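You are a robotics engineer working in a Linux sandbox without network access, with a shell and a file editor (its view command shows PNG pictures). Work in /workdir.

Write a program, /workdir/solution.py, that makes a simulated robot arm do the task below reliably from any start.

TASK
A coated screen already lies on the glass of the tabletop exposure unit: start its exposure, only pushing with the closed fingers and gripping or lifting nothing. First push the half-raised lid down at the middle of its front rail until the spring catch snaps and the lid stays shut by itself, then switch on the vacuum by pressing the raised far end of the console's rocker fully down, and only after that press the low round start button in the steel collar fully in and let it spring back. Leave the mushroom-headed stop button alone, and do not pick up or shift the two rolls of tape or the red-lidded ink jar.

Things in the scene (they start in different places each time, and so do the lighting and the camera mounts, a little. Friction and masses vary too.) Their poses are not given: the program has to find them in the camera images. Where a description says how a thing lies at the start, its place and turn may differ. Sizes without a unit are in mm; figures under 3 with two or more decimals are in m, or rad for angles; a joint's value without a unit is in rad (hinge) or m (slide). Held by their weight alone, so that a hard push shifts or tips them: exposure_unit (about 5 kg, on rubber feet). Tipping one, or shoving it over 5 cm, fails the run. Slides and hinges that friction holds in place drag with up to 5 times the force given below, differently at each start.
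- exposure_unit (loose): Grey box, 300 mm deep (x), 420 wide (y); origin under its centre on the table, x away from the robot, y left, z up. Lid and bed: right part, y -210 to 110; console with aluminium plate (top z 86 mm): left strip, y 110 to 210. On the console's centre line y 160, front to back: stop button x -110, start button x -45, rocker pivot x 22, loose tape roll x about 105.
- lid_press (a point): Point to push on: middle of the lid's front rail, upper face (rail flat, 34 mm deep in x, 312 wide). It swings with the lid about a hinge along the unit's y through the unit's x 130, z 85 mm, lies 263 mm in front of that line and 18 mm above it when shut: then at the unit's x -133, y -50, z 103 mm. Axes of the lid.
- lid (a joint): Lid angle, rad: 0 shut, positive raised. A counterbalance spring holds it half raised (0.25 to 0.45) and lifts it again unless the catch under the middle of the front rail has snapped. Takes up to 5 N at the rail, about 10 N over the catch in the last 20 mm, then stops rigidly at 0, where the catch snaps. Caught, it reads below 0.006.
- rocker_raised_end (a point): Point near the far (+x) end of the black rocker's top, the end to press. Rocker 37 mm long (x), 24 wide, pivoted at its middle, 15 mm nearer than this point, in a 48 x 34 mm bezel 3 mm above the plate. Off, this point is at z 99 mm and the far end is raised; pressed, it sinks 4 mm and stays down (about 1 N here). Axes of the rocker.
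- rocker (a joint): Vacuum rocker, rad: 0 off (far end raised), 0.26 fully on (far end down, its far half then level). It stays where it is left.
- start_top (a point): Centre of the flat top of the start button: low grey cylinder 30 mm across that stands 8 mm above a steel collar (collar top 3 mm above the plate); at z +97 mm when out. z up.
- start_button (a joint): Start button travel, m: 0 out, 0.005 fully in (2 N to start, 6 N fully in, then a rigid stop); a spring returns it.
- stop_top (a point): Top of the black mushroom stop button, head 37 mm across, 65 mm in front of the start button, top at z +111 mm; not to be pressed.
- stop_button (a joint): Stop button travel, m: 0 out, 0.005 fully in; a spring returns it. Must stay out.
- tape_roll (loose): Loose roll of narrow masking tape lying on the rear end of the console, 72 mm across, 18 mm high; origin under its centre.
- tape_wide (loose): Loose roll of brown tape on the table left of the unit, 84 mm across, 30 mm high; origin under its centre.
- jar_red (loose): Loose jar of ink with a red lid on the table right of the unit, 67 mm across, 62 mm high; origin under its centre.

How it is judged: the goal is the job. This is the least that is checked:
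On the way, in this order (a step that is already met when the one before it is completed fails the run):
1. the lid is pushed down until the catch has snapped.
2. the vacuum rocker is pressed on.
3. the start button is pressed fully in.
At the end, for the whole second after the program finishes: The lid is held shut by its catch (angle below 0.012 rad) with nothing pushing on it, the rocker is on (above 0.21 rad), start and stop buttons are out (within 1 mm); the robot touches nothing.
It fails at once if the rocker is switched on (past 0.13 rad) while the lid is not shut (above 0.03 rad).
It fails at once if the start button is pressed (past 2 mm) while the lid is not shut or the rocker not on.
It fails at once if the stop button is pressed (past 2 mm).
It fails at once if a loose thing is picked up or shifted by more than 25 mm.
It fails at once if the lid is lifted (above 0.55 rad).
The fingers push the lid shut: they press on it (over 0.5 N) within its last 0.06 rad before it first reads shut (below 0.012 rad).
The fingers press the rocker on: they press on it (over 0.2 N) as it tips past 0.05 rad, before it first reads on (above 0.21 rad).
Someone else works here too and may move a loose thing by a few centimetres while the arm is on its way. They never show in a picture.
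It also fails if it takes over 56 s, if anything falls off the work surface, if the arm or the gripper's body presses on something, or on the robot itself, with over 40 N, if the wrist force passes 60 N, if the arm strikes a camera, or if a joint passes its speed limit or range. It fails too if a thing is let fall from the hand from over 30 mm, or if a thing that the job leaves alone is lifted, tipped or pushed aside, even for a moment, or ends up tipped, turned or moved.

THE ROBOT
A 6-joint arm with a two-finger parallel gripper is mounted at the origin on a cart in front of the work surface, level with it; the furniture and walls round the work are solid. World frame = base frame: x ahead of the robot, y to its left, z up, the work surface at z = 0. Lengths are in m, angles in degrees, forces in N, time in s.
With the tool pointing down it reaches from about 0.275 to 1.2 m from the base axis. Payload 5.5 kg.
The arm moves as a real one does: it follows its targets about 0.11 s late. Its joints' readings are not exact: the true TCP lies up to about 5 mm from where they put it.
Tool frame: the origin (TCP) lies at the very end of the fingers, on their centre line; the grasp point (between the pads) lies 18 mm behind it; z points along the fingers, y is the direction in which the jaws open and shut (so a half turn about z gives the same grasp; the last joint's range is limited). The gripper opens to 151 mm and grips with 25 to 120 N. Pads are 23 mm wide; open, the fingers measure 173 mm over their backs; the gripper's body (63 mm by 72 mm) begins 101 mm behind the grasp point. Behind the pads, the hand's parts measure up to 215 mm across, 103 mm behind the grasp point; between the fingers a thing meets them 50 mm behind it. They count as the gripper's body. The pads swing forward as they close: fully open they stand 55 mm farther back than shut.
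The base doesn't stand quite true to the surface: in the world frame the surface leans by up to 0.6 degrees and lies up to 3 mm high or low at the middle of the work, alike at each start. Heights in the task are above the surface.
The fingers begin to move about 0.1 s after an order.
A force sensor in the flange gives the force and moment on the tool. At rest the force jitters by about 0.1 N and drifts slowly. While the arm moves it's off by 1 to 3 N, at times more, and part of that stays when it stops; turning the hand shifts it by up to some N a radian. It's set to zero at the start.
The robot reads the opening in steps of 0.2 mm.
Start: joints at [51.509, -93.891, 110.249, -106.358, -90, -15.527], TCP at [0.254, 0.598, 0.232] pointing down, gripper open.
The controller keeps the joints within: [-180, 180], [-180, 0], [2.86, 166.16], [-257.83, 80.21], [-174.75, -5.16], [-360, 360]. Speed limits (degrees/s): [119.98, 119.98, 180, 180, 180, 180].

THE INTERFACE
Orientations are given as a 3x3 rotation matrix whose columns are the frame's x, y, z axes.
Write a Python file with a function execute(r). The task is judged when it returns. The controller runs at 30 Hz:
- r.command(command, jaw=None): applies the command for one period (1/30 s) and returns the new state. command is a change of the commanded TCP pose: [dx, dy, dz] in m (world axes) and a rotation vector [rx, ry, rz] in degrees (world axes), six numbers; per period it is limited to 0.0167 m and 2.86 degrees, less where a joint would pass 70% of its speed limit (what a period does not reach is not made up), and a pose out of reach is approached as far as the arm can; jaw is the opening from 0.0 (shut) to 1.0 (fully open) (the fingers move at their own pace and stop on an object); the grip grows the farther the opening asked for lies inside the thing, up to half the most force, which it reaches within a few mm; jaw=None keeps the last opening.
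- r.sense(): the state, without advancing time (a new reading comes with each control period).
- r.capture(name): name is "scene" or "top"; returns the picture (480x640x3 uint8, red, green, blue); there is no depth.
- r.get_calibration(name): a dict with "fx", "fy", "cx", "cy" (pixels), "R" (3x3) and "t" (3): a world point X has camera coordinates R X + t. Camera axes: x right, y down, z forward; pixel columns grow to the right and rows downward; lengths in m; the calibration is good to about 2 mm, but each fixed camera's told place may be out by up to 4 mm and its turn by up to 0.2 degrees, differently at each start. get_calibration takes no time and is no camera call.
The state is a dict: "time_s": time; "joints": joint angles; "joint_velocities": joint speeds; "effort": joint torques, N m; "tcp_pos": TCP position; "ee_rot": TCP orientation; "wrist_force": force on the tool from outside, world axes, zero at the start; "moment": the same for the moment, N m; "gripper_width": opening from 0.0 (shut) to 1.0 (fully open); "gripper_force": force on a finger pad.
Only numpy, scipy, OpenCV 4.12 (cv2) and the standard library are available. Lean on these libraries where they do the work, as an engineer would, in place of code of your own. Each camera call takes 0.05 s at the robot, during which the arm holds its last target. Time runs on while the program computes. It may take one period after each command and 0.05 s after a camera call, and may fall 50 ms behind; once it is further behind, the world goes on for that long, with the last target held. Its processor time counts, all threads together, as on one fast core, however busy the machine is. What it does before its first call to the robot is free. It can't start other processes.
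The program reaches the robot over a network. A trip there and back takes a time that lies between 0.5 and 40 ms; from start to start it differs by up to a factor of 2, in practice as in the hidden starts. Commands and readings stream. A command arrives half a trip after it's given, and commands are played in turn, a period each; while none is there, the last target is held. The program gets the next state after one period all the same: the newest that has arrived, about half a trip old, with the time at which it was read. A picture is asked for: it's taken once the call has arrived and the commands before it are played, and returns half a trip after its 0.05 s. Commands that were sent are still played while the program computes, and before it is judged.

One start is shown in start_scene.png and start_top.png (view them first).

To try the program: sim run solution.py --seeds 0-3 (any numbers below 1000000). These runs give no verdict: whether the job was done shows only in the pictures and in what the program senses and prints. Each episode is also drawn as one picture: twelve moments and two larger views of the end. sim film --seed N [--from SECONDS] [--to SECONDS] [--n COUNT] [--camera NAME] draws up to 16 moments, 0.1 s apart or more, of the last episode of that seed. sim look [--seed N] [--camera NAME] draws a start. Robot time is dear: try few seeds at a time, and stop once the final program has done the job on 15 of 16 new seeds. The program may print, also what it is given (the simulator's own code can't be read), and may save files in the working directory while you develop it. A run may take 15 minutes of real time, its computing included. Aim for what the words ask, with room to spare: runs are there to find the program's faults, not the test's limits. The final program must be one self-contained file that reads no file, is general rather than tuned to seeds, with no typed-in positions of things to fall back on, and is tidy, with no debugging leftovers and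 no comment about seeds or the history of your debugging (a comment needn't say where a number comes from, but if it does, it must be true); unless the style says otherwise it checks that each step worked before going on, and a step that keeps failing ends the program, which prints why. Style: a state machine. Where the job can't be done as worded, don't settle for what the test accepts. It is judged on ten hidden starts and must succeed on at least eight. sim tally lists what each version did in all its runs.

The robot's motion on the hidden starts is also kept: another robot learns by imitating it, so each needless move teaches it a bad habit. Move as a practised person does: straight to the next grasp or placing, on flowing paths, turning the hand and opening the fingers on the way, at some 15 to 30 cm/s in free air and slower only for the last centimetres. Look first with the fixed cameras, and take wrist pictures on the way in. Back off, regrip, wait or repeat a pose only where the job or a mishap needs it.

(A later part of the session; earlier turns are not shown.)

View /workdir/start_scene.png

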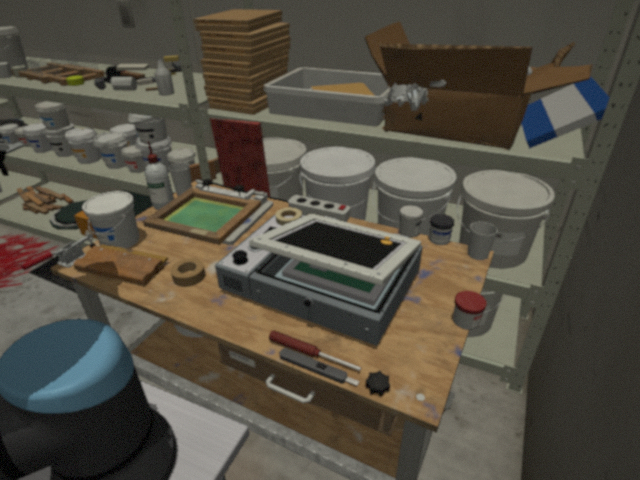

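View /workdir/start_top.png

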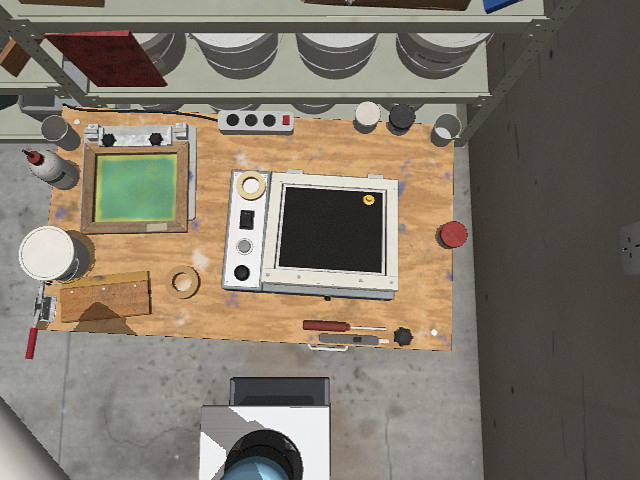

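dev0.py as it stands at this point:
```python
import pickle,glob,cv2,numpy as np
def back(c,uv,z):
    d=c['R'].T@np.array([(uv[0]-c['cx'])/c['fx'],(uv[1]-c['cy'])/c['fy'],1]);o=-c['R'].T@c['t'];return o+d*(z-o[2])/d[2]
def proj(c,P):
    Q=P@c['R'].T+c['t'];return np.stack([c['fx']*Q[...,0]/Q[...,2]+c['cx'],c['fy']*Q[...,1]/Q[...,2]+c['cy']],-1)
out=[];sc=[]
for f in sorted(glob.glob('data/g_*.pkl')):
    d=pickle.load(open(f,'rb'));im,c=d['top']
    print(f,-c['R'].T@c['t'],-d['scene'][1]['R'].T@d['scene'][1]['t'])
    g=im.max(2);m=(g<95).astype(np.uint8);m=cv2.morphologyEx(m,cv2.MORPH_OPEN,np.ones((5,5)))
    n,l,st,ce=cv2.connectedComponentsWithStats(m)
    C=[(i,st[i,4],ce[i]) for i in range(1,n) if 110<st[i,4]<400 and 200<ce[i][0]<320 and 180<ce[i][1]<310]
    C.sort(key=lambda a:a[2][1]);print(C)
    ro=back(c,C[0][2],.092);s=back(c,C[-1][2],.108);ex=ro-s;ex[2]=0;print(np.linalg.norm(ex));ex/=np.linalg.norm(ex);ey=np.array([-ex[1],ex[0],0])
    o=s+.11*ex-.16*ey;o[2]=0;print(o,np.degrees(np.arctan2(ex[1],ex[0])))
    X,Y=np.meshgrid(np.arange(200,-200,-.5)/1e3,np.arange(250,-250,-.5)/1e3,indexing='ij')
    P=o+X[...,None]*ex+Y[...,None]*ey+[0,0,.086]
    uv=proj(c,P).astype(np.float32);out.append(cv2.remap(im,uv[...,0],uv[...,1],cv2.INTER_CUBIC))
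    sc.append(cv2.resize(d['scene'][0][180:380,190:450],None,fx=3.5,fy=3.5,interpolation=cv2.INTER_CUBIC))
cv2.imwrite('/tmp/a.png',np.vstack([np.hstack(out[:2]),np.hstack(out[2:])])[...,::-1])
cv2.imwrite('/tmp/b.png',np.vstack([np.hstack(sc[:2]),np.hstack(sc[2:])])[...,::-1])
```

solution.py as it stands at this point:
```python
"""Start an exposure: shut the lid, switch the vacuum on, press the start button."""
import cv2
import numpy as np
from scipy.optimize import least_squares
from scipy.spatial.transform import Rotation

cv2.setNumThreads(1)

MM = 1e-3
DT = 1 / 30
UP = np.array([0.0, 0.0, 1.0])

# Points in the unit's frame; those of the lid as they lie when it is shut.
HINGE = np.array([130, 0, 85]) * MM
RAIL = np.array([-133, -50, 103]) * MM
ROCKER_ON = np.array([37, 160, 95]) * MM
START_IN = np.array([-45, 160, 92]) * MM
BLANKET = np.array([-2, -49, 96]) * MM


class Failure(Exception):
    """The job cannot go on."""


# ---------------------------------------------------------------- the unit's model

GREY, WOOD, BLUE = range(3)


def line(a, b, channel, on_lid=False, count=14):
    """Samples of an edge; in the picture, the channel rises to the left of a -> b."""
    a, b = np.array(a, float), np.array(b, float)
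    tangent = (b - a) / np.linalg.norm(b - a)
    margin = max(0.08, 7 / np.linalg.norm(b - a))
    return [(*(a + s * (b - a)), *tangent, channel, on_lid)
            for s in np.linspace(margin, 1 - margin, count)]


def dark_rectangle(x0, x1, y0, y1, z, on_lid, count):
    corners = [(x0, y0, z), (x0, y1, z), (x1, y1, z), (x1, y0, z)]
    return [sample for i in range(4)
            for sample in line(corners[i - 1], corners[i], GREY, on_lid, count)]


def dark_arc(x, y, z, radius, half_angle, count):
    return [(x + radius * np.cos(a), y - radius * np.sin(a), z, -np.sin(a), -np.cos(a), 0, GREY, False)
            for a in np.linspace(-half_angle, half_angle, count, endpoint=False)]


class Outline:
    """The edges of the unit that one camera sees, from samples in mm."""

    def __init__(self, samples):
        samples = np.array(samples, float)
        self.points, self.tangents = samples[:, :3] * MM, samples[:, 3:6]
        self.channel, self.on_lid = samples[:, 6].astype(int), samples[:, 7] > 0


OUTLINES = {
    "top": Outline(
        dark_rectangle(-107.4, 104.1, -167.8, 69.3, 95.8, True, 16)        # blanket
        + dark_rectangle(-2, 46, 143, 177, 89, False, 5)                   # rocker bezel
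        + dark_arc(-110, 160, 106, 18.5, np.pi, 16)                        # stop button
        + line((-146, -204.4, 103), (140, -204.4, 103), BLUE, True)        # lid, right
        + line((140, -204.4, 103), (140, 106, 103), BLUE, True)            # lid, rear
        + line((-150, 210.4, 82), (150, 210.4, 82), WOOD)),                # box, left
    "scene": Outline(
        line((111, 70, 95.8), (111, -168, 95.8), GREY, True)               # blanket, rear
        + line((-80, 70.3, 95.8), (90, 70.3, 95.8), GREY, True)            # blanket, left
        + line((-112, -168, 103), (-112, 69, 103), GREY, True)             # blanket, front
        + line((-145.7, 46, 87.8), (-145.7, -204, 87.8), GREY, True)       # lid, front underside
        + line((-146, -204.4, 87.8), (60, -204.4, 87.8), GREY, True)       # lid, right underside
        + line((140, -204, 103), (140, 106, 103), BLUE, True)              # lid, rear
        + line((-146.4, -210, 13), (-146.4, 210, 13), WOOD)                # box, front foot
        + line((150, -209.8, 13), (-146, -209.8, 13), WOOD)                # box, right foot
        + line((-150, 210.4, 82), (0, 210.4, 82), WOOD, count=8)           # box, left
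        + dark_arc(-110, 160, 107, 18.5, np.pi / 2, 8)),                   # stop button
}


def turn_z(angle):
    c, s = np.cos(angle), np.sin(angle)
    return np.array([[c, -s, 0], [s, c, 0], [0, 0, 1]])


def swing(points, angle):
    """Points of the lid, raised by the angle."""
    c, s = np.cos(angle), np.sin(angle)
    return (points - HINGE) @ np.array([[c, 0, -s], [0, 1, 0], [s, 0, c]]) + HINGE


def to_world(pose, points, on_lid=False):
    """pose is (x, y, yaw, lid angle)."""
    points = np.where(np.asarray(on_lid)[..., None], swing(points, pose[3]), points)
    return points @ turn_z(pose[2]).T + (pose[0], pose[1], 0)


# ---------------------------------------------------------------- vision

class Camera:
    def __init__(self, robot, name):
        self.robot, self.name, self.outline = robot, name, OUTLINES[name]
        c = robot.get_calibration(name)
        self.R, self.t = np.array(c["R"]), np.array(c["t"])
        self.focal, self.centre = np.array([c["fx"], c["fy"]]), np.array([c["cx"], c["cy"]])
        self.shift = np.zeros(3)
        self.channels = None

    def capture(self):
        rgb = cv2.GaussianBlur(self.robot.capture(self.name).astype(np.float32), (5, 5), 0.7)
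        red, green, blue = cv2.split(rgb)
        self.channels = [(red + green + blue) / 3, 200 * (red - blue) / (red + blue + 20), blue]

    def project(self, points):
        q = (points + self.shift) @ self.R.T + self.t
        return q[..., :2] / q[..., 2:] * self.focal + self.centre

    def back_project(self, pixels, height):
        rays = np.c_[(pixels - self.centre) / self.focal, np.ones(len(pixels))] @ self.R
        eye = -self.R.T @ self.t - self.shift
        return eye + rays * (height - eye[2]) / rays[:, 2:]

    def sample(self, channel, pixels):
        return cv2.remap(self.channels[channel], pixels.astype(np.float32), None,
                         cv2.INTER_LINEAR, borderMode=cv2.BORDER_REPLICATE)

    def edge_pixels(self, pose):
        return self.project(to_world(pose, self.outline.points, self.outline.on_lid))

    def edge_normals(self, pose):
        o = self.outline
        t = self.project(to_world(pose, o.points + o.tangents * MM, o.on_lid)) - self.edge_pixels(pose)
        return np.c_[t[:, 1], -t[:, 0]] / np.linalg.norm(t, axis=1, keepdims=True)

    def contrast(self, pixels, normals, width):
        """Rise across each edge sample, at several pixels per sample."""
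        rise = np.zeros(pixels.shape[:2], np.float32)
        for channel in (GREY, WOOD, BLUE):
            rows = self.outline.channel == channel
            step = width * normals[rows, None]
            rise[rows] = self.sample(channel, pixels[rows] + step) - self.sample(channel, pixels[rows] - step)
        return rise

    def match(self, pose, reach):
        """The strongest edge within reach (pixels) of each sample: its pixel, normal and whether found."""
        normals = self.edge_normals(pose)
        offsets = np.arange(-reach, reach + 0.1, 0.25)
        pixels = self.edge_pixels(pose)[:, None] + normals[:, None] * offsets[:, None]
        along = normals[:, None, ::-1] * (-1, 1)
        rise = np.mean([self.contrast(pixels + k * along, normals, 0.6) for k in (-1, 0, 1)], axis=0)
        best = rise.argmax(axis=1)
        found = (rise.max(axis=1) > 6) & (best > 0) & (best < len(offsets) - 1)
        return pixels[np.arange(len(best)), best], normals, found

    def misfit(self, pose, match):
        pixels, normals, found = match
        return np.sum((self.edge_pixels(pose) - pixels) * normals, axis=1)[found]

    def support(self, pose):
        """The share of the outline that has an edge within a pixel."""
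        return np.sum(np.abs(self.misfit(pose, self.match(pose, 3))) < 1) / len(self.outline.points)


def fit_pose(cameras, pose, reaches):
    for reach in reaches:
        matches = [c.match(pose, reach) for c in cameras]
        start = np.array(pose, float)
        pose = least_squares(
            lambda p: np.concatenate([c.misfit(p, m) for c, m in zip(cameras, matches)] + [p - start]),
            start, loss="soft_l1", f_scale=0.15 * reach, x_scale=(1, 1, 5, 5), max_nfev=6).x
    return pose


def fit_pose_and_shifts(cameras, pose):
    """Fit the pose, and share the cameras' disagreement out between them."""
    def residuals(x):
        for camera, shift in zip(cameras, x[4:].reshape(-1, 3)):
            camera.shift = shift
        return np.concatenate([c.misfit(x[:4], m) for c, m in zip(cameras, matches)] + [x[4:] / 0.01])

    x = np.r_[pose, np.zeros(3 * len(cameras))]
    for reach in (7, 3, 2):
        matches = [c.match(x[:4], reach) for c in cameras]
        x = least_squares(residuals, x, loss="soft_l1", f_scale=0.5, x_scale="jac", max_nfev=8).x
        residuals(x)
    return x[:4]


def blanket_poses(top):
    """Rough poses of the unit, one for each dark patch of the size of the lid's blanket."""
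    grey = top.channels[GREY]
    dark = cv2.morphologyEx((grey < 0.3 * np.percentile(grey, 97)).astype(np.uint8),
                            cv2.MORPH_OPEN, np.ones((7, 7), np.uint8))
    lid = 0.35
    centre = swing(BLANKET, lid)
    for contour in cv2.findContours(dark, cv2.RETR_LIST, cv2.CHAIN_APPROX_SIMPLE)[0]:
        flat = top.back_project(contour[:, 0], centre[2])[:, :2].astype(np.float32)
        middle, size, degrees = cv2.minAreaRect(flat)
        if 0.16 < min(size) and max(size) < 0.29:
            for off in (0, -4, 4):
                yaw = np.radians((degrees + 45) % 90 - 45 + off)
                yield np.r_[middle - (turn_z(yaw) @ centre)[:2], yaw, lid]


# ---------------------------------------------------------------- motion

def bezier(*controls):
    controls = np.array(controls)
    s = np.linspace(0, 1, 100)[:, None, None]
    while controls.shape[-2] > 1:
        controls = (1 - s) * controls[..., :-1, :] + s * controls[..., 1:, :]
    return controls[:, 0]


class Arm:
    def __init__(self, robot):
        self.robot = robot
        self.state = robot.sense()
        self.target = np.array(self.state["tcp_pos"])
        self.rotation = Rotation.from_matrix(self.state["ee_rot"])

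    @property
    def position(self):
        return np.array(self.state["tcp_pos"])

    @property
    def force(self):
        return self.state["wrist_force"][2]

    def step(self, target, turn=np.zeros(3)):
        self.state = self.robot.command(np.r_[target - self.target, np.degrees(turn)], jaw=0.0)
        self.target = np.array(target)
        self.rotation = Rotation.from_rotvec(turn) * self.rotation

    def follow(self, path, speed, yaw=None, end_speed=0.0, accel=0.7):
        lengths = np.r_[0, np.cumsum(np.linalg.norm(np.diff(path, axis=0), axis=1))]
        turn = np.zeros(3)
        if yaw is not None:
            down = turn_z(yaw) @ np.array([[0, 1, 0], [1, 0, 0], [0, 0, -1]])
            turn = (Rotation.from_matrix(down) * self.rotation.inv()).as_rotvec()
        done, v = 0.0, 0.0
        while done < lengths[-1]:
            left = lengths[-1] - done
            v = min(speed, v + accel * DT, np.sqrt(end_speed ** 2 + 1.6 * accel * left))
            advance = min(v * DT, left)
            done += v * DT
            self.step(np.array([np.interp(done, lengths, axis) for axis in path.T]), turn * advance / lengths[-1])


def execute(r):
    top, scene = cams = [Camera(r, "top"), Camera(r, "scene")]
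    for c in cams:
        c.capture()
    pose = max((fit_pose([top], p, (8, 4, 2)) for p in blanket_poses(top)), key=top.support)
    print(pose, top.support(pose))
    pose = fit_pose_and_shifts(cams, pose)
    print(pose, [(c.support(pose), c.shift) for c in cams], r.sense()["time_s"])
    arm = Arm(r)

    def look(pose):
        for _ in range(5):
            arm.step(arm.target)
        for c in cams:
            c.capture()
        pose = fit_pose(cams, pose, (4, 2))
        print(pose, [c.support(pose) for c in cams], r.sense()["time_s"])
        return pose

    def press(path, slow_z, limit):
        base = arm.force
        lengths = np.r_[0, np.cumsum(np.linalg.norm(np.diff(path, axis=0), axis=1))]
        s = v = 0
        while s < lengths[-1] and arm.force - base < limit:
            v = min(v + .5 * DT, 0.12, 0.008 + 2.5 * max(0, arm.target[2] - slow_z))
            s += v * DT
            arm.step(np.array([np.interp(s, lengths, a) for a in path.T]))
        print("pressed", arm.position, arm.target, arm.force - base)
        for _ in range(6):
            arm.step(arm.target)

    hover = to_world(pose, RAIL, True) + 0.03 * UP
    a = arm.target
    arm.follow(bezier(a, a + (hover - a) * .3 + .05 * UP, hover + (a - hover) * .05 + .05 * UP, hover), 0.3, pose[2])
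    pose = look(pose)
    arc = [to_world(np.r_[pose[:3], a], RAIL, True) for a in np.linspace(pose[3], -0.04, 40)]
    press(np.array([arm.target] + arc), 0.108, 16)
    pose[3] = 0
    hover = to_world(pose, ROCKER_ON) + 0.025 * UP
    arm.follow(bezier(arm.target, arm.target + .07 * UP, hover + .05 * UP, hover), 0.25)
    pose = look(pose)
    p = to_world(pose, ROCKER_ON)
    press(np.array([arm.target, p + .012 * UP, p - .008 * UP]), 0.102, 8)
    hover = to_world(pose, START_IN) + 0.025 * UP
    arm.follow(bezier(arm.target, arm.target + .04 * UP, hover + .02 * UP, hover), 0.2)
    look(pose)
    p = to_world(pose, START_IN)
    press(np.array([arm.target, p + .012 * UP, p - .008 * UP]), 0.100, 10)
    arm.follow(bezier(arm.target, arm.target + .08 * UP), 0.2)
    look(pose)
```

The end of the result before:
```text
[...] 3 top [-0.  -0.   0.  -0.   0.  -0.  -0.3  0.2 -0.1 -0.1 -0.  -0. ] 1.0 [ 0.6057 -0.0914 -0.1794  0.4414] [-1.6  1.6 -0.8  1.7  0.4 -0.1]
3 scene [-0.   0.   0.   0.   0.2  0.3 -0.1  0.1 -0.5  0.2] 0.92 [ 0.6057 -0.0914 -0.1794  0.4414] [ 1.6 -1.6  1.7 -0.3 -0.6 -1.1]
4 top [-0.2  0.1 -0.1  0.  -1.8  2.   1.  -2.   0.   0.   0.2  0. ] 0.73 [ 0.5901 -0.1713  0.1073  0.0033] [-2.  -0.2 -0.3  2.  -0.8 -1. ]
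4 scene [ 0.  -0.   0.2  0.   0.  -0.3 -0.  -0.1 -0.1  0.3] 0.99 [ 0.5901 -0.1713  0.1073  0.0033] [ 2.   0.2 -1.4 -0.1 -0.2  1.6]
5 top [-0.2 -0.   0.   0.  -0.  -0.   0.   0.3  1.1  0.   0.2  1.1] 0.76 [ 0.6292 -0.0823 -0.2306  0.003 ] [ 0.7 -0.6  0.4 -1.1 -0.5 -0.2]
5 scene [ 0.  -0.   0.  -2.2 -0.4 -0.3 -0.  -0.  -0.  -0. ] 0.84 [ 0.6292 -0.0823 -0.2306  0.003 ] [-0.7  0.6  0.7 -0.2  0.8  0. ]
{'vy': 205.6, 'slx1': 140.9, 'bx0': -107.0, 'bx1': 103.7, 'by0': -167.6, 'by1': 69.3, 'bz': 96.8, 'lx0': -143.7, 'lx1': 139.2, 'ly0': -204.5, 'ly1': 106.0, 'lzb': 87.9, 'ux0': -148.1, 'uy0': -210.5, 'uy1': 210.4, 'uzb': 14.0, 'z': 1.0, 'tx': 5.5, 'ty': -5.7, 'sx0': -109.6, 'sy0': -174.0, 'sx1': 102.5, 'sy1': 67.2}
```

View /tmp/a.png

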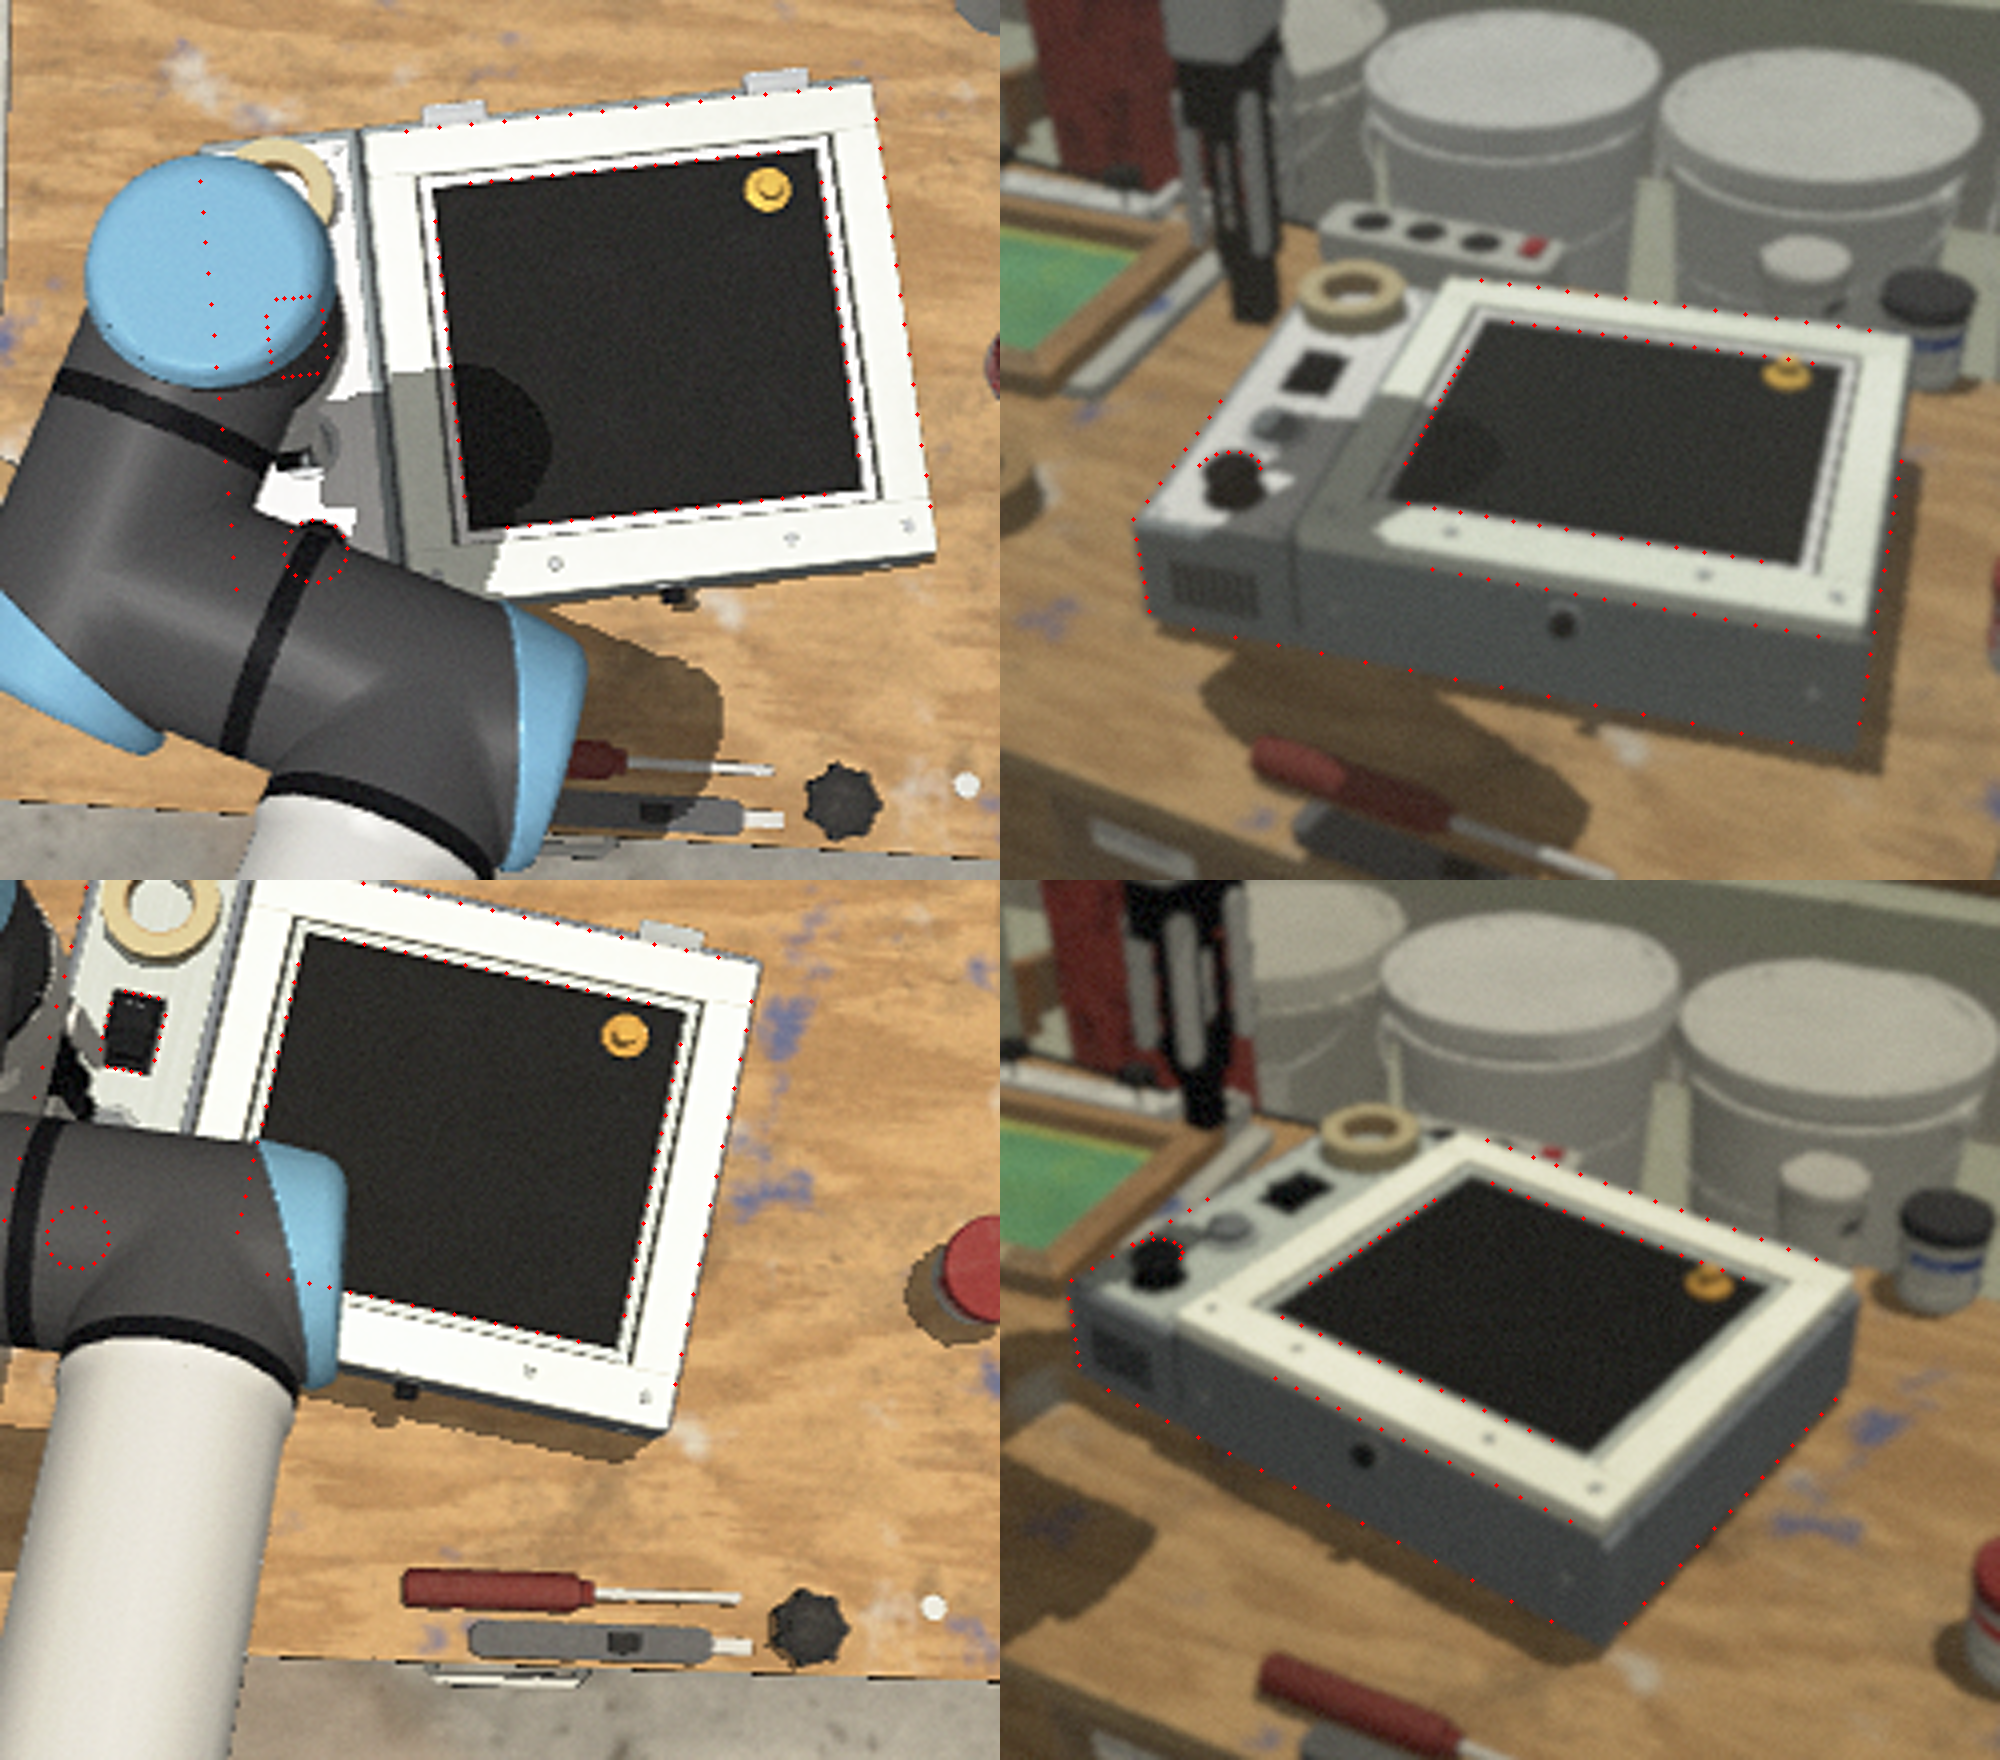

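```bash
cd /workdir; cat > solution.py <<'E'
"""Start an exposure: push the lid shut, press the vacuum rocker on, press the start button.

The unit is found by fitting a model of its edges to both cameras, and checked again just
before each push. Each push ends on a rigid stop, felt with the wrist force sensor.
"""
from collections import Counter, namedtuple
from enum import Enum, auto

import cv2
import numpy as np
from scipy.ndimage import median_filter
from scipy.optimize import least_squares
from scipy.spatial.transform import Rotation

cv2.setNumThreads(1)

MM = 1e-3
DT = 1 / 30
UP = np.array([0.0, 0.0, 1.0])

# Points in the unit's frame; those on the lid as they lie when it is shut.
HINGE = np.array([130, 0, 85]) * MM
RAIL = np.array([-133, -50, 103]) * MM
BLANKET = np.array([-2, -49, 97]) * MM
ROCKER_ON = np.array([35, 160, 95]) * MM    # on the far half of the rocker, when it is down
START_IN = np.array([-45, 160, 92]) * MM    # top of the start button, when it is fully in

LID_SHUT = 0.04             # rad; the most that the cameras may read on a shut lid
MIN_SUPPORT = 0.5           # share of the model's edges that a picture must confirm
HOVER = 30 * MM             # height above a target at which it is checked again
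FREE_SPEED = 0.28           # m/s
HOVER_SPEED = 0.05
PUSH_SPEED = 0.13
RELEASE_SPEED = 0.03
TOUCH_SPEED = 0.007         # the arm is stiff, so rigid stops are met slowly
ACCELERATION = 0.7          # m/s^2
BUMP_FORCE = 20.0           # N
MAX_SETBACKS = 3            # per state
TIME_LIMIT = 48.0           # s


class Failure(Exception):
    """The job cannot go on."""


class Bump(Exception):
    """The hand met something on its way through free air."""


# ---------------------------------------------------------------- model of the unit

GREY, WOOD, BLUE = range(3)     # picture channels: brightness, orange tint, blue


def line(a, b, channel, on_lid=False, count=14):
    """Samples of a straight edge; in the picture the channel rises to the left of a -> b."""
    a, b = np.array(a, float), np.array(b, float)
    length = np.linalg.norm(b - a)
    margin = max(0.08, 7 / length)
    return [(*(a + s * (b - a)), *((b - a) / length), channel, on_lid)
            for s in np.linspace(margin, 1 - margin, count)]


def dark_rectangle(x0, x1, y0, y1, z, on_lid, count):
    corners = [(x0, y0, z), (x0, y1, z), (x1, y1, z), (x1, y0, z)]
    return [sample for i in range(4)
            for sample in line(corners[i - 1], corners[i], GREY, on_lid, count)]


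def dark_arc(x, y, z, radius, half_angle, count):
    return [(x + radius * np.cos(a), y - radius * np.sin(a), z, -np.sin(a), -np.cos(a), 0, GREY, False)
            for a in np.linspace(-half_angle, half_angle, count, endpoint=False)]


class Outline:
    """The edges of the unit that one camera sees, from samples in mm."""

    def __init__(self, samples):
        samples = np.array(samples, float)
        self.points, self.tangents = samples[:, :3] * MM, samples[:, 3:6]
        self.channel, self.on_lid = samples[:, 6].astype(int), samples[:, 7] > 0
        self.crosswise = np.abs(self.tangents[:, 1]) > 0.7


OUTLINES = {
    "top": Outline(
        dark_rectangle(-107, 103.7, -167.6, 69.3, 96.8, True, 16)       # blanket
        + dark_rectangle(-2, 46, 143, 177, 89, False, 5)                # rocker bezel
        + dark_arc(-110, 160, 106, 18.5, np.pi, 16)                     # stop button
        + line((-144, -204.5, 103), (139, -204.5, 103), BLUE, True)     # lid, right
        + line((139.2, -204, 103), (139.2, 106, 103), BLUE, True)       # lid, rear
        + line((-150, 210.4, 82), (150, 210.4, 82), WOOD)),             # box, left
    "scene": Outline(
        line((102.5, 67, 96.8), (102.5, -168, 96.8), GREY, True)        # blanket, rear
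        + line((-80, 67.2, 96.8), (90, 67.2, 96.8), GREY, True)         # blanket, left
        + line((-109.6, -168, 103), (-109.6, 69, 103), GREY, True)      # blanket, front
        + line((140.9, -204, 103), (140.9, 106, 103), BLUE, True)       # lid, rear
        + line((-148.1, -210, 14), (-148.1, 210, 14), WOOD)             # box, front foot
        + line((150, -210.5, 14), (-148, -210.5, 14), WOOD)             # box, right foot
        + line((-146, 205.6, 15), (-146, 205.6, 80), WOOD, count=6)     # box, front left corner
        + line((-150, 210.4, 82), (0, 210.4, 82), WOOD, count=8)        # box, left
        + dark_arc(-110, 160, 107, 18.5, np.pi / 2, 8)),                # stop button
}


def turn_z(angle):
    return Rotation.from_rotvec(angle * UP).as_matrix()


def swing(points, angle):
    """Points of the lid, with the lid raised by the angle."""
    c, s = np.cos(angle), np.sin(angle)
    return (points - HINGE) @ np.array([[c, 0, -s], [0, 1, 0], [s, 0, c]]) + HINGE


def to_world(pose, points, on_lid=False):
    """Points of the unit in the world; a pose is (x, y, yaw, lid angle)."""
    points = np.where(np.asarray(on_lid)[..., None], swing(points, pose[3]), points)
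    return points @ turn_z(pose[2]).T + (pose[0], pose[1], 0)


# ---------------------------------------------------------------- vision

class Camera:
    """A fixed camera, its latest picture, and how well a pose of the unit agrees with that."""

    def __init__(self, robot, name):
        self.robot, self.name, self.outline = robot, name, OUTLINES[name]
        c = robot.get_calibration(name)
        self.R, self.t = np.array(c["R"]), np.array(c["t"])
        self.focal, self.centre = np.array([c["fx"], c["fy"]]), np.array([c["cx"], c["cy"]])
        self.shift = np.zeros(3)    # correction of the calibration, as a shift of the world
        self.channels = None

    def capture(self):
        rgb = cv2.GaussianBlur(self.robot.capture(self.name).astype(np.float32), (5, 5), 0.7)
        red, green, blue = cv2.split(rgb)
        self.channels = [(red + green + blue) / 3, 200 * (red - blue) / (red + blue + 20), blue]

    def project(self, points):
        q = (points + self.shift) @ self.R.T + self.t
        return q[..., :2] / q[..., 2:] * self.focal + self.centre

    def back_project(self, pixels, height):
        rays = np.c_[(pixels - self.centre) / self.focal, np.ones(len(pixels))] @ self.R
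        eye = -self.R.T @ self.t - self.shift
        return eye + rays * (height - eye[2]) / rays[:, 2:]

    def edge_points(self, pose):
        return to_world(pose, self.outline.points, self.outline.on_lid)

    def edge_normals(self, pose):
        o = self.outline
        ahead = to_world(pose, o.points + o.tangents * MM, o.on_lid)
        along = self.project(ahead) - self.project(self.edge_points(pose))
        return np.c_[along[:, 1], -along[:, 0]] / np.linalg.norm(along, axis=1, keepdims=True)

    def contrast(self, pixels, normals, width):
        """The rise along each edge sample's normal, at a row of pixels per sample."""
        rise = np.zeros(pixels.shape[:2], np.float32)
        for channel, picture in enumerate(self.channels):
            rows = self.outline.channel == channel
            for side in (1, -1):
                at = (pixels[rows] + side * width * normals[rows, None]).astype(np.float32)
                rise[rows] += side * cv2.remap(picture, at, None, cv2.INTER_LINEAR,
                                               borderMode=cv2.BORDER_REPLICATE)
        return rise

    def match(self, pose, reach):
        """For each sample, the strongest edge within reach (pixels): pixel, normal, whether found."""
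        normals = self.edge_normals(pose)
        offsets = np.arange(-reach, reach + 0.1, 0.25)
        pixels = self.project(self.edge_points(pose))[:, None] + normals[:, None] * offsets[:, None]
        along = normals[:, None, ::-1] * (-1, 1)
        rise = np.mean([self.contrast(pixels + k * along, normals, 0.6) for k in (-1, 0, 1)], axis=0)
        best = rise.argmax(axis=1)
        found = (rise.max(axis=1) > 6) & (best > 0) & (best < len(offsets) - 1)
        return pixels[np.arange(len(best)), best], normals, found

    def misfit(self, pose, match):
        pixels, normals, found = match
        return np.sum((self.project(self.edge_points(pose)) - pixels) * normals, axis=1) * found

    def support(self, pose):
        """The share of samples that lie on an edge, in the worse of the unit's two directions."""
        match = self.match(pose, 3)
        confirmed = match[2] & (np.abs(self.misfit(pose, match)) < 1.2)
        return min(confirmed[self.outline.crosswise].mean(), confirmed[~self.outline.crosswise].mean())

    def shift_scores(self, pose, shifts):
        """The strength of the edges under the outline, for each shift of the unit."""
        pixels = self.project(self.edge_points(pose)[:, None] + shifts)
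        return np.clip(self.contrast(pixels, self.edge_normals(pose), 2.0), 0, 30).sum(axis=0)


def support(cameras, pose):
    return np.mean([camera.support(pose) for camera in cameras])


def fit_pose(cameras, pose, reaches):
    """Pull the pose onto the edges, which are sought within ever smaller reaches."""
    def residuals(p):
        return np.concatenate([c.misfit(p, m) for c, m in zip(cameras, matches)] + [p - pose])

    for reach in reaches:
        matches = [camera.match(pose, reach) for camera in cameras]
        pose = least_squares(residuals, pose, loss="soft_l1", f_scale=0.15 * reach,
                             x_scale=(1, 1, 5, 5), max_nfev=6).x
    return pose


def fit_pose_and_shifts(cameras, pose):
    """Fit the pose, and share the disagreement between the cameras out among them."""
    def residuals(x):
        for camera, shift in zip(cameras, x[4:].reshape(-1, 3)):
            camera.shift = shift
        return np.concatenate([c.misfit(x[:4], m) for c, m in zip(cameras, matches)] + [x[4:] / 0.01])

    x = np.r_[pose, np.zeros(3 * len(cameras))]
    for reach in (7, 3, 2):
        matches = [camera.match(x[:4], reach) for camera in cameras]
        x = least_squares(residuals, x, loss="soft_l1", f_scale=0.5, x_scale="jac", max_nfev=8).x
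        residuals(x)
    return x[:4]


def blanket_poses(top):
    """Rough poses of the unit, from each dark patch of the size of the lid's blanket."""
    grey = top.channels[GREY]
    lid = 0.35
    centre = swing(BLANKET, lid)
    for level in np.percentile(grey, 97) * np.array([0.25, 0.35]):
        dark = cv2.morphologyEx((grey < level).astype(np.uint8), cv2.MORPH_OPEN, np.ones((7, 7), np.uint8))
        for contour in cv2.findContours(dark, cv2.RETR_LIST, cv2.CHAIN_APPROX_SIMPLE)[0]:
            flat = top.back_project(contour[:, 0], centre[2])[:, :2].astype(np.float32)
            middle, size, degrees = cv2.minAreaRect(flat)
            if 0.16 < min(size) and max(size) < 0.29:
                for extra in (-2, 2):
                    yaw = np.radians((degrees + 45) % 90 - 45 + extra)
                    yield np.r_[middle - (turn_z(yaw) @ centre)[:2], yaw, lid]


def nearby_poses(cameras, pose, lid, count=3):
    """The likeliest rough poses within 7 cm and 15 degrees of the pose, at the given lid angle."""
    steps = np.arange(-70, 71, 5) * MM
    shifts = np.stack(np.meshgrid(steps, steps, [0.0]), axis=-1).reshape(-1, 3)
    ranked = []
    for yaw in pose[2] + np.radians(np.arange(-15, 16, 2.5)):
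        scores = sum(c.shift_scores(np.r_[pose[:2], yaw, lid], shifts) for c in cameras)
        ranked.append((scores.max(), *(pose[:2] + shifts[scores.argmax(), :2]), yaw, lid))
    return [np.array(entry[1:]) for entry in sorted(ranked, reverse=True)[:count]]


class Unit:
    """The exposure unit's pose, as the cameras see it."""

    def __init__(self, robot):
        self.top, self.scene = self.cameras = Camera(robot, "top"), Camera(robot, "scene")
        self.pose = None
        self.lid_rest = None

    def locate(self):
        """Find the unit anywhere in view; returns whether it was found."""
        for camera in self.cameras:
            camera.capture()
        poses = [fit_pose([self.top], pose, (8, 4, 2)) for pose in blanket_poses(self.top)]
        if not poses:
            return False
        self.pose = fit_pose_and_shifts(self.cameras, max(poses, key=self.top.support))
        self.lid_rest = self.pose[3]
        return all(camera.support(self.pose) > MIN_SUPPORT for camera in self.cameras)

    def check(self):
        """Confirm the pose with one picture, or else seek the unit nearby; returns whether it was seen."""
        self.scene.capture()
        seen = fit_pose([self.scene], self.pose, (3, 2))
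        drift = np.abs(self.scene.edge_points(seen) - self.scene.edge_points(self.pose)).max()
        if drift < 5 * MM and self.scene.support(seen) > MIN_SUPPORT:
            self.pose[3] = seen[3]
            return True
        self.top.capture()
        poses = [fit_pose(self.cameras, pose, (4, 2)) for lid in (0.0, self.lid_rest)
                 for pose in nearby_poses(self.cameras, self.pose, lid)]
        best = max(poses, key=lambda pose: support(self.cameras, pose))
        if support(self.cameras, best) < MIN_SUPPORT:
            return False
        self.pose = best
        return True

    @property
    def lid_shut(self):
        return self.pose[3] < LID_SHUT

    def point(self, point):
        return to_world(self.pose, point)

    def rail(self, lid):
        return self.point(swing(RAIL, lid))


# ---------------------------------------------------------------- motion

class Path:
    """A polyline, addressed by the distance along it."""

    def __init__(self, points):
        self.points = np.array(points)
        self.marks = np.r_[0, np.cumsum(np.linalg.norm(np.diff(self.points, axis=0), axis=1))]
        self.length = self.marks[-1]

    def at(self, distance):
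        return np.array([np.interp(distance, self.marks, axis) for axis in self.points.T])


def bezier(*controls):
    s = np.linspace(0, 1, 100)[:, None, None]
    points = np.array(controls)[None]
    while points.shape[1] > 1:
        points = (1 - s) * points[:, :-1] + s * points[:, 1:]
    return Path(points[:, 0])


# How a push ended: the height of the rigid stop, how far the thing gave way before it,
# and the force reading in free air just before.
Stop = namedtuple("Stop", "height travel free_force")


def give_way(trace):
    """Travel under load and the free-air force, from a push's rows of (height, force z, moment)."""
    above = trace[:, 0] - trace[-1, 0]
    free = trace[(above > 6.5 * MM) & (above < 14 * MM), 1:]
    if len(free) == 0:
        return 0.0, trace[0, 1]
    reference = np.median(free, axis=0)
    load = trace[:, 1:] - reference
    loaded = median_filter((load[:, 0] > 0.8) | (np.linalg.norm(load[:, 1:], axis=1) > 0.1), 3, mode="nearest")
    last_free = max(np.flatnonzero(~loaded), default=0)
    return above[last_free:last_free + 2].mean(), reference[0]


class Arm:
    """Moves the hand, pointing down with its fingers shut."""

    def __init__(self, robot):
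        self.robot = robot
        self.state = robot.sense()
        self.target = np.array(self.state["tcp_pos"])
        self.rotation = Rotation.from_matrix(self.state["ee_rot"])
        self.speed = 0.0

    @property
    def height(self):
        return self.state["tcp_pos"][2]

    @property
    def force(self):
        return self.state["wrist_force"][2]

    def step(self, target, turn=(0.0, 0.0, 0.0)):
        self.state = self.robot.command(np.r_[target - self.target, np.degrees(turn)], jaw=0.0)
        self.target = target
        self.rotation = Rotation.from_rotvec(turn) * self.rotation

    def move(self, path, speed=FREE_SPEED, end_speed=0.0, yaw=None, guarded=True):
        """Follow a path through free air, turning the jaws' axis to the yaw on the way."""
        turn = np.zeros(3)
        if yaw is not None:
            goal = turn_z(yaw) @ np.array([[0, 1, 0], [1, 0, 0], [0, 0, -1]])
            turn = (Rotation.from_matrix(goal) * self.rotation.inv()).as_rotvec()
            speed = min(speed, path.length / max(np.linalg.norm(turn), 1e-6))   # 1 rad/s at most
        done = 0.0
        while done < path.length:
            left = path.length - done
            self.speed = min(speed, self.speed + ACCELERATION * DT,
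                             np.sqrt(end_speed ** 2 + 1.6 * ACCELERATION * left))
            done += self.speed * DT
            self.step(path.at(done), turn * min(self.speed * DT, left) / path.length)
            if guarded and np.linalg.norm(self.state["wrist_force"]) > BUMP_FORCE:
                self.speed = 0.0
                raise Bump()
        self.speed = end_speed

    def rise(self, distance):
        self.move(Path([self.target, self.target + distance * UP]), guarded=False)

    def push(self, points, slow_height, stop_force):
        """Push down along the points until a rigid stop is felt; returns a Stop, or None if there is none.

        The speed falls to TOUCH_SPEED at slow_height. Well above that, a higher force is allowed.
        """
        path = Path([self.target, *points])
        start_force, done, trace = self.force, 0.0, []
        while done < path.length:
            above = max(0.0, self.target[2] - slow_height)
            self.speed = min(PUSH_SPEED, self.speed + ACCELERATION * DT, TOUCH_SPEED + 4.5 * above)
            done += self.speed * DT
            self.step(path.at(done))
            trace.append((self.height, self.force, *self.state["moment"]))
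            if self.force - start_force > (stop_force if above < 2 * MM else BUMP_FORCE):
                return Stop(self.height, *give_way(np.array(trace)))
        return None

    def release(self, distance):
        """Take the load off at once and ease up; returns rows of (height, force z) on the way."""
        self.step(np.r_[self.target[:2], self.height + RELEASE_SPEED * DT])
        trace = []
        for _ in range(round(distance / (RELEASE_SPEED * DT))):
            self.step(self.target + RELEASE_SPEED * DT * UP)
            trace.append((self.height, self.force))
        self.speed = RELEASE_SPEED
        return np.array(trace)


# ---------------------------------------------------------------- the job

class State(Enum):
    LOCATE = auto()
    TO_LID = auto()
    SHUT_LID = auto()
    TO_ROCKER = auto()
    PRESS_ROCKER = auto()
    TO_START = auto()
    PRESS_START = auto()
    WITHDRAW = auto()
    DONE = auto()


class Job:
    """The state machine: each state is a method that returns the next state."""

    def __init__(self, robot):
        self.robot = robot
        self.arm = Arm(robot)
        self.unit = Unit(robot)
        self.state = State.LOCATE
        self.setbacks = Counter()
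        self.height_error = 0.0         # felt height of the last stop less its nominal height
        self.rocker_aim = ROCKER_ON.copy()

    def run(self):
        try:
            while self.state is not State.DONE:
                if self.robot.sense()["time_s"] > TIME_LIMIT:
                    raise Failure("out of time")
                try:
                    self.state = getattr(self, self.state.name.lower())()
                except Bump:
                    self.arm.rise(HOVER)
                    self.unit.check()
                    self.state = self.setback("the hand bumped into something", self.state)
        except Failure as failure:
            print(f"Gave up in {self.state.name}: {failure}")
            if self.state is not State.LOCATE:
                self.arm.rise(HOVER)

    def setback(self, reason, next_state):
        self.setbacks[self.state] += 1
        if self.setbacks[self.state] > MAX_SETBACKS:
            raise Failure(reason)
        print(f"{self.state.name}: {reason}")
        return next_state

    def approach(self, target, lift, drop):
        """Arc over to above target() and look again; returns why it cannot be pushed, or None."""
        start, goal = self.arm.target, target() + HOVER * UP
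        across = (goal - start) * (1, 1, 0)
        distance = np.linalg.norm(across)
        ceiling = max(start[2], goal[2])
        leave = np.r_[start[:2], ceiling + min(lift, distance)]
        arrive = np.r_[goal[:2], ceiling + min(drop, distance)]
        if distance > 0.4:
            leave += 0.3 * across
        self.arm.move(bezier(start, leave, arrive, goal), speed=min(FREE_SPEED, 0.06 + distance),
                      end_speed=HOVER_SPEED, yaw=self.unit.pose[2])
        if not self.unit.check():
            return "the unit cannot be seen"
        if np.linalg.norm(target() + HOVER * UP - goal) > 10 * MM:
            self.arm.speed = 0.0
            return "the unit has moved"
        return None

    def press(self, point, slow_above, stop_force):
        """Push straight down on a point of the console; returns the Stop and its height off nominal."""
        goal = self.unit.point(point) + self.height_error * UP
        stop = self.arm.push([goal + 15 * MM * UP, goal - 9 * MM * UP], goal[2] + slow_above, stop_force)
        return stop, self.arm.height - goal[2]

    def locate(self):
        if not self.unit.locate():
            return self.setback("the exposure unit was not found", State.LOCATE)
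        return State.TO_LID

    def to_lid(self):
        problem = self.approach(lambda: self.unit.rail(self.unit.pose[3]), 0.04, 0.06)
        return self.setback(problem, State.TO_LID) if problem else State.SHUT_LID

    def shut_lid(self):
        arc = [self.unit.rail(lid) for lid in np.linspace(self.unit.pose[3], -0.04, 40)]
        stop_force = 13.0 + 4.0 * (self.setbacks[State.SHUT_LID] + self.setbacks[State.TO_ROCKER] > 0)
        stop = self.arm.push(arc, RAIL[2] + 5 * MM, stop_force)
        self.arm.release(3 * MM)
        if stop is None or abs(stop.height - RAIL[2]) > 8 * MM:
            self.leave_lid()
            return self.setback("the lid did not come down to its stop", State.TO_LID)
        print(f"Lid down on its stop at z {stop.height / MM:.1f} mm")
        self.height_error = stop.height - RAIL[2]
        self.unit.pose[3] = 0.0
        return State.TO_ROCKER

    def leave_lid(self):
        """Let the lid rise with the fingers, back along its arc."""
        arc = [self.unit.rail(lid) for lid in np.linspace(0, self.unit.lid_rest + 0.1, 40)]
        above = [point for point in arc if point[2] > self.arm.target[2] + 5 * MM]
        self.arm.move(Path([self.arm.target, *above]), PUSH_SPEED, guarded=False)
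        self.unit.check()

    def approach_console(self, point, lift, drop, next_state):
        problem = self.approach(lambda: self.unit.point(point) + self.height_error * UP, lift, drop)
        if not self.unit.lid_shut:
            self.arm.rise(self.unit.rail(self.unit.pose[3])[2] + HOVER - self.arm.target[2])
            return self.setback("the lid is not held by its catch", State.TO_LID)
        return self.setback(problem, self.state) if problem else next_state

    def to_rocker(self):
        return self.approach_console(self.rocker_aim, 0.035, 0.035, State.PRESS_ROCKER)

    def press_rocker(self):
        stop, off = self.press(self.rocker_aim, 6 * MM, 11.0)
        self.arm.release(3 * MM)
        if stop is None or off < -3 * MM:
            self.rocker_aim[0] -= 8 * MM
            return self.setback("the fingers went past the rocker's far end", State.TO_ROCKER)
        if off > 4.5 * MM:
            return self.setback("the rocker did not go down", State.TO_ROCKER)
        # A short stroke means fingers near the pivot. Once the aim has been corrected, an earlier
        # push has taken up part of the stroke, and the stop's height shows the far half to be level.
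        if stop.travel < 3.5 * MM and self.rocker_aim[0] == ROCKER_ON[0]:
            self.rocker_aim[0] += 6 * MM
            return self.setback(f"the rocker gave only {stop.travel / MM:.1f} mm", State.TO_ROCKER)
        print(f"Rocker on: it gave {stop.travel / MM:.1f} mm, down to z {stop.height / MM:.1f} mm")
        self.height_error += off
        return State.TO_START

    def to_start(self):
        return self.approach_console(START_IN, 0.012, 0.015, State.PRESS_START)

    def press_start(self):
        stop, off = self.press(START_IN, 3 * MM, 10.0)
        trace = self.arm.release(7 * MM)
        if stop is None or abs(off) > 2 * MM or stop.travel < 4 * MM:
            return self.setback("the start button did not go fully in", State.TO_START)
        risen = trace[:, 0] - stop.height
        following = trace[(risen > 1.5 * MM) & (risen < 4.5 * MM), 1] - stop.free_force
        if len(following) == 0 or following.mean() < 1.0:
            return self.setback("the start button did not spring back", State.TO_START)
        print(f"Start button in by {stop.travel / MM:.1f} mm, and sprang back with {following.mean():.1f} N")
        return State.WITHDRAW

    def withdraw(self):
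        self.arm.rise(0.06)
        if not (self.unit.check() and self.unit.lid_shut):
            raise Failure("the lid is not seen shut at the end")
        print(f"Exposure started; the lid reads {self.unit.pose[3]:.3f} rad")
        return State.DONE


def execute(r):
    Job(r).run()
E
cat > off.py <<'E'
# offline test of the vision on logged pictures, including displaced priors
import pickle,glob,time,sys,numpy as np,solution as S
rng=np.random.default_rng(0)
class R:
    def __init__(s,cal):s.cal=cal;s.im={}
    def get_calibration(s,n):return s.cal[n]
    def capture(s,n):return s.im[n]
for f in sorted(glob.glob('data/g_*.pkl')):
    d=pickle.load(open(f,'rb'));r=R({n:d[n][1] for n in('top','scene')});r.im={n:d[n][0] for n in('top','scene')}
    u=S.Unit(r);t=time.time();print(u.locate(),u.pose.round(4),[round(c.support(u.pose),2) for c in u.cameras],round(time.time()-t,2))
for f in sys.argv[1:]:
    d=pickle.load(open(f,'rb'));r=R(d['cal']);r.im={n:i for n,i,_,_ in d['im'][:2]};u=S.Unit(r);u.locate();p0=u.pose.copy()
    for k in range(2,len(d['im']),2):
        r.im={n:i for n,i,_,_ in d['im'][k:k+2]};p=p0.copy();p[3]=p0[3] if k==2 else 0
        u.pose=p.copy();t=time.time();ok=u.check();print(k,ok,u.pose.round(4),round(u.scene.support(u.pose),2),round(time.time()-t,3))
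        E=[]
        for j in range(12):
            a=rng.uniform(0,6.28);m=rng.uniform(.006,.06);u.pose=p+[m*np.cos(a),m*np.sin(a),rng.uniform(-.2,.2)*(j%2),0]
            if j==11:u.pose[3]=p0[3]-p[3]
            t=time.time();ok=u.check();E.append(np.linalg.norm(u.point(S.ROCKER_ON)-S.to_world(p,S.ROCKER_ON))*1e3+100*(not ok)+1000*(abs(u.pose[3]-p[3])>.02))
        print('   ',np.round(E,1),round(time.time()-t,2))
E
python3 off.py data/r_40705.pkl data/r_47488.pkl
```

```text
True [ 0.5904 -0.1711  0.1078  0.4179] [np.float64(0.94), np.float64(0.96)] 0.07
True [ 0.6276 -0.0831 -0.2313  0.2826] [np.float64(0.99), np.float64(0.82)] 0.06
True [ 0.5679 -0.154  -0.2756  0.3073] [np.float64(0.94), np.float64(0.91)] 0.06
True [ 0.6052 -0.0924 -0.18    0.4368] [np.float64(0.92), np.float64(0.8)] 0.06
2 True [ 0.5904 -0.1711  0.1078  0.4185] 0.93 0.008
    [0.  0.  0.  0.  0.  0.1 0.  0.1 0.  0.1 0.  0. ] 0.45
4 True [ 0.5904 -0.1711  0.1078  0.0015] 0.98 0.009
    [0.3 0.4 0.3 0.4 0.3 0.4 0.3 0.3 0.3 0.4 0.3 0.4] 0.46
6 True [ 0.5904 -0.1711  0.1078  0.0016] 0.98 0.011
    [0.2 0.2 0.1 0.2 0.1 0.1 0.1 0.1 0.1 0.1 0.1 0.2] 0.47
8 True [ 0.5904 -0.1711  0.1078  0.002 ] 0.96 0.009
    [0.3 0.3 0.3 0.2 0.2 0.3 0.2 0.2 0.2 0.2 0.3 0.3] 0.45
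2 True [ 0.6276 -0.0831 -0.2313  0.2829] 0.73 0.008
    [0.1 0.1 0.1 0.1 0.1 0.1 0.1 0.1 0.  0.1 0.  0.1] 0.38
4 True [ 0.6276 -0.0831 -0.2313  0.0017] 0.89 0.007
    [0.3 0.3 0.3 0.3 0.3 0.4 0.3 0.4 0.3 0.4 0.2 0.3] 0.38
6 True [ 0.6276 -0.0831 -0.2313  0.0009] 0.87 0.008
    [0.4 0.3 0.4 0.4 0.3 0.4 0.4 0.4 0.3 0.4 0.4 0.4] 0.39
8 True [ 0.6276 -0.0831 -0.2313  0.0013] 0.89 0.007
    [0.2 0.2 0.2 0.2 0.2 0.1 0.2 0.3 0.2 0.2 0.2 0.2] 0.39
```

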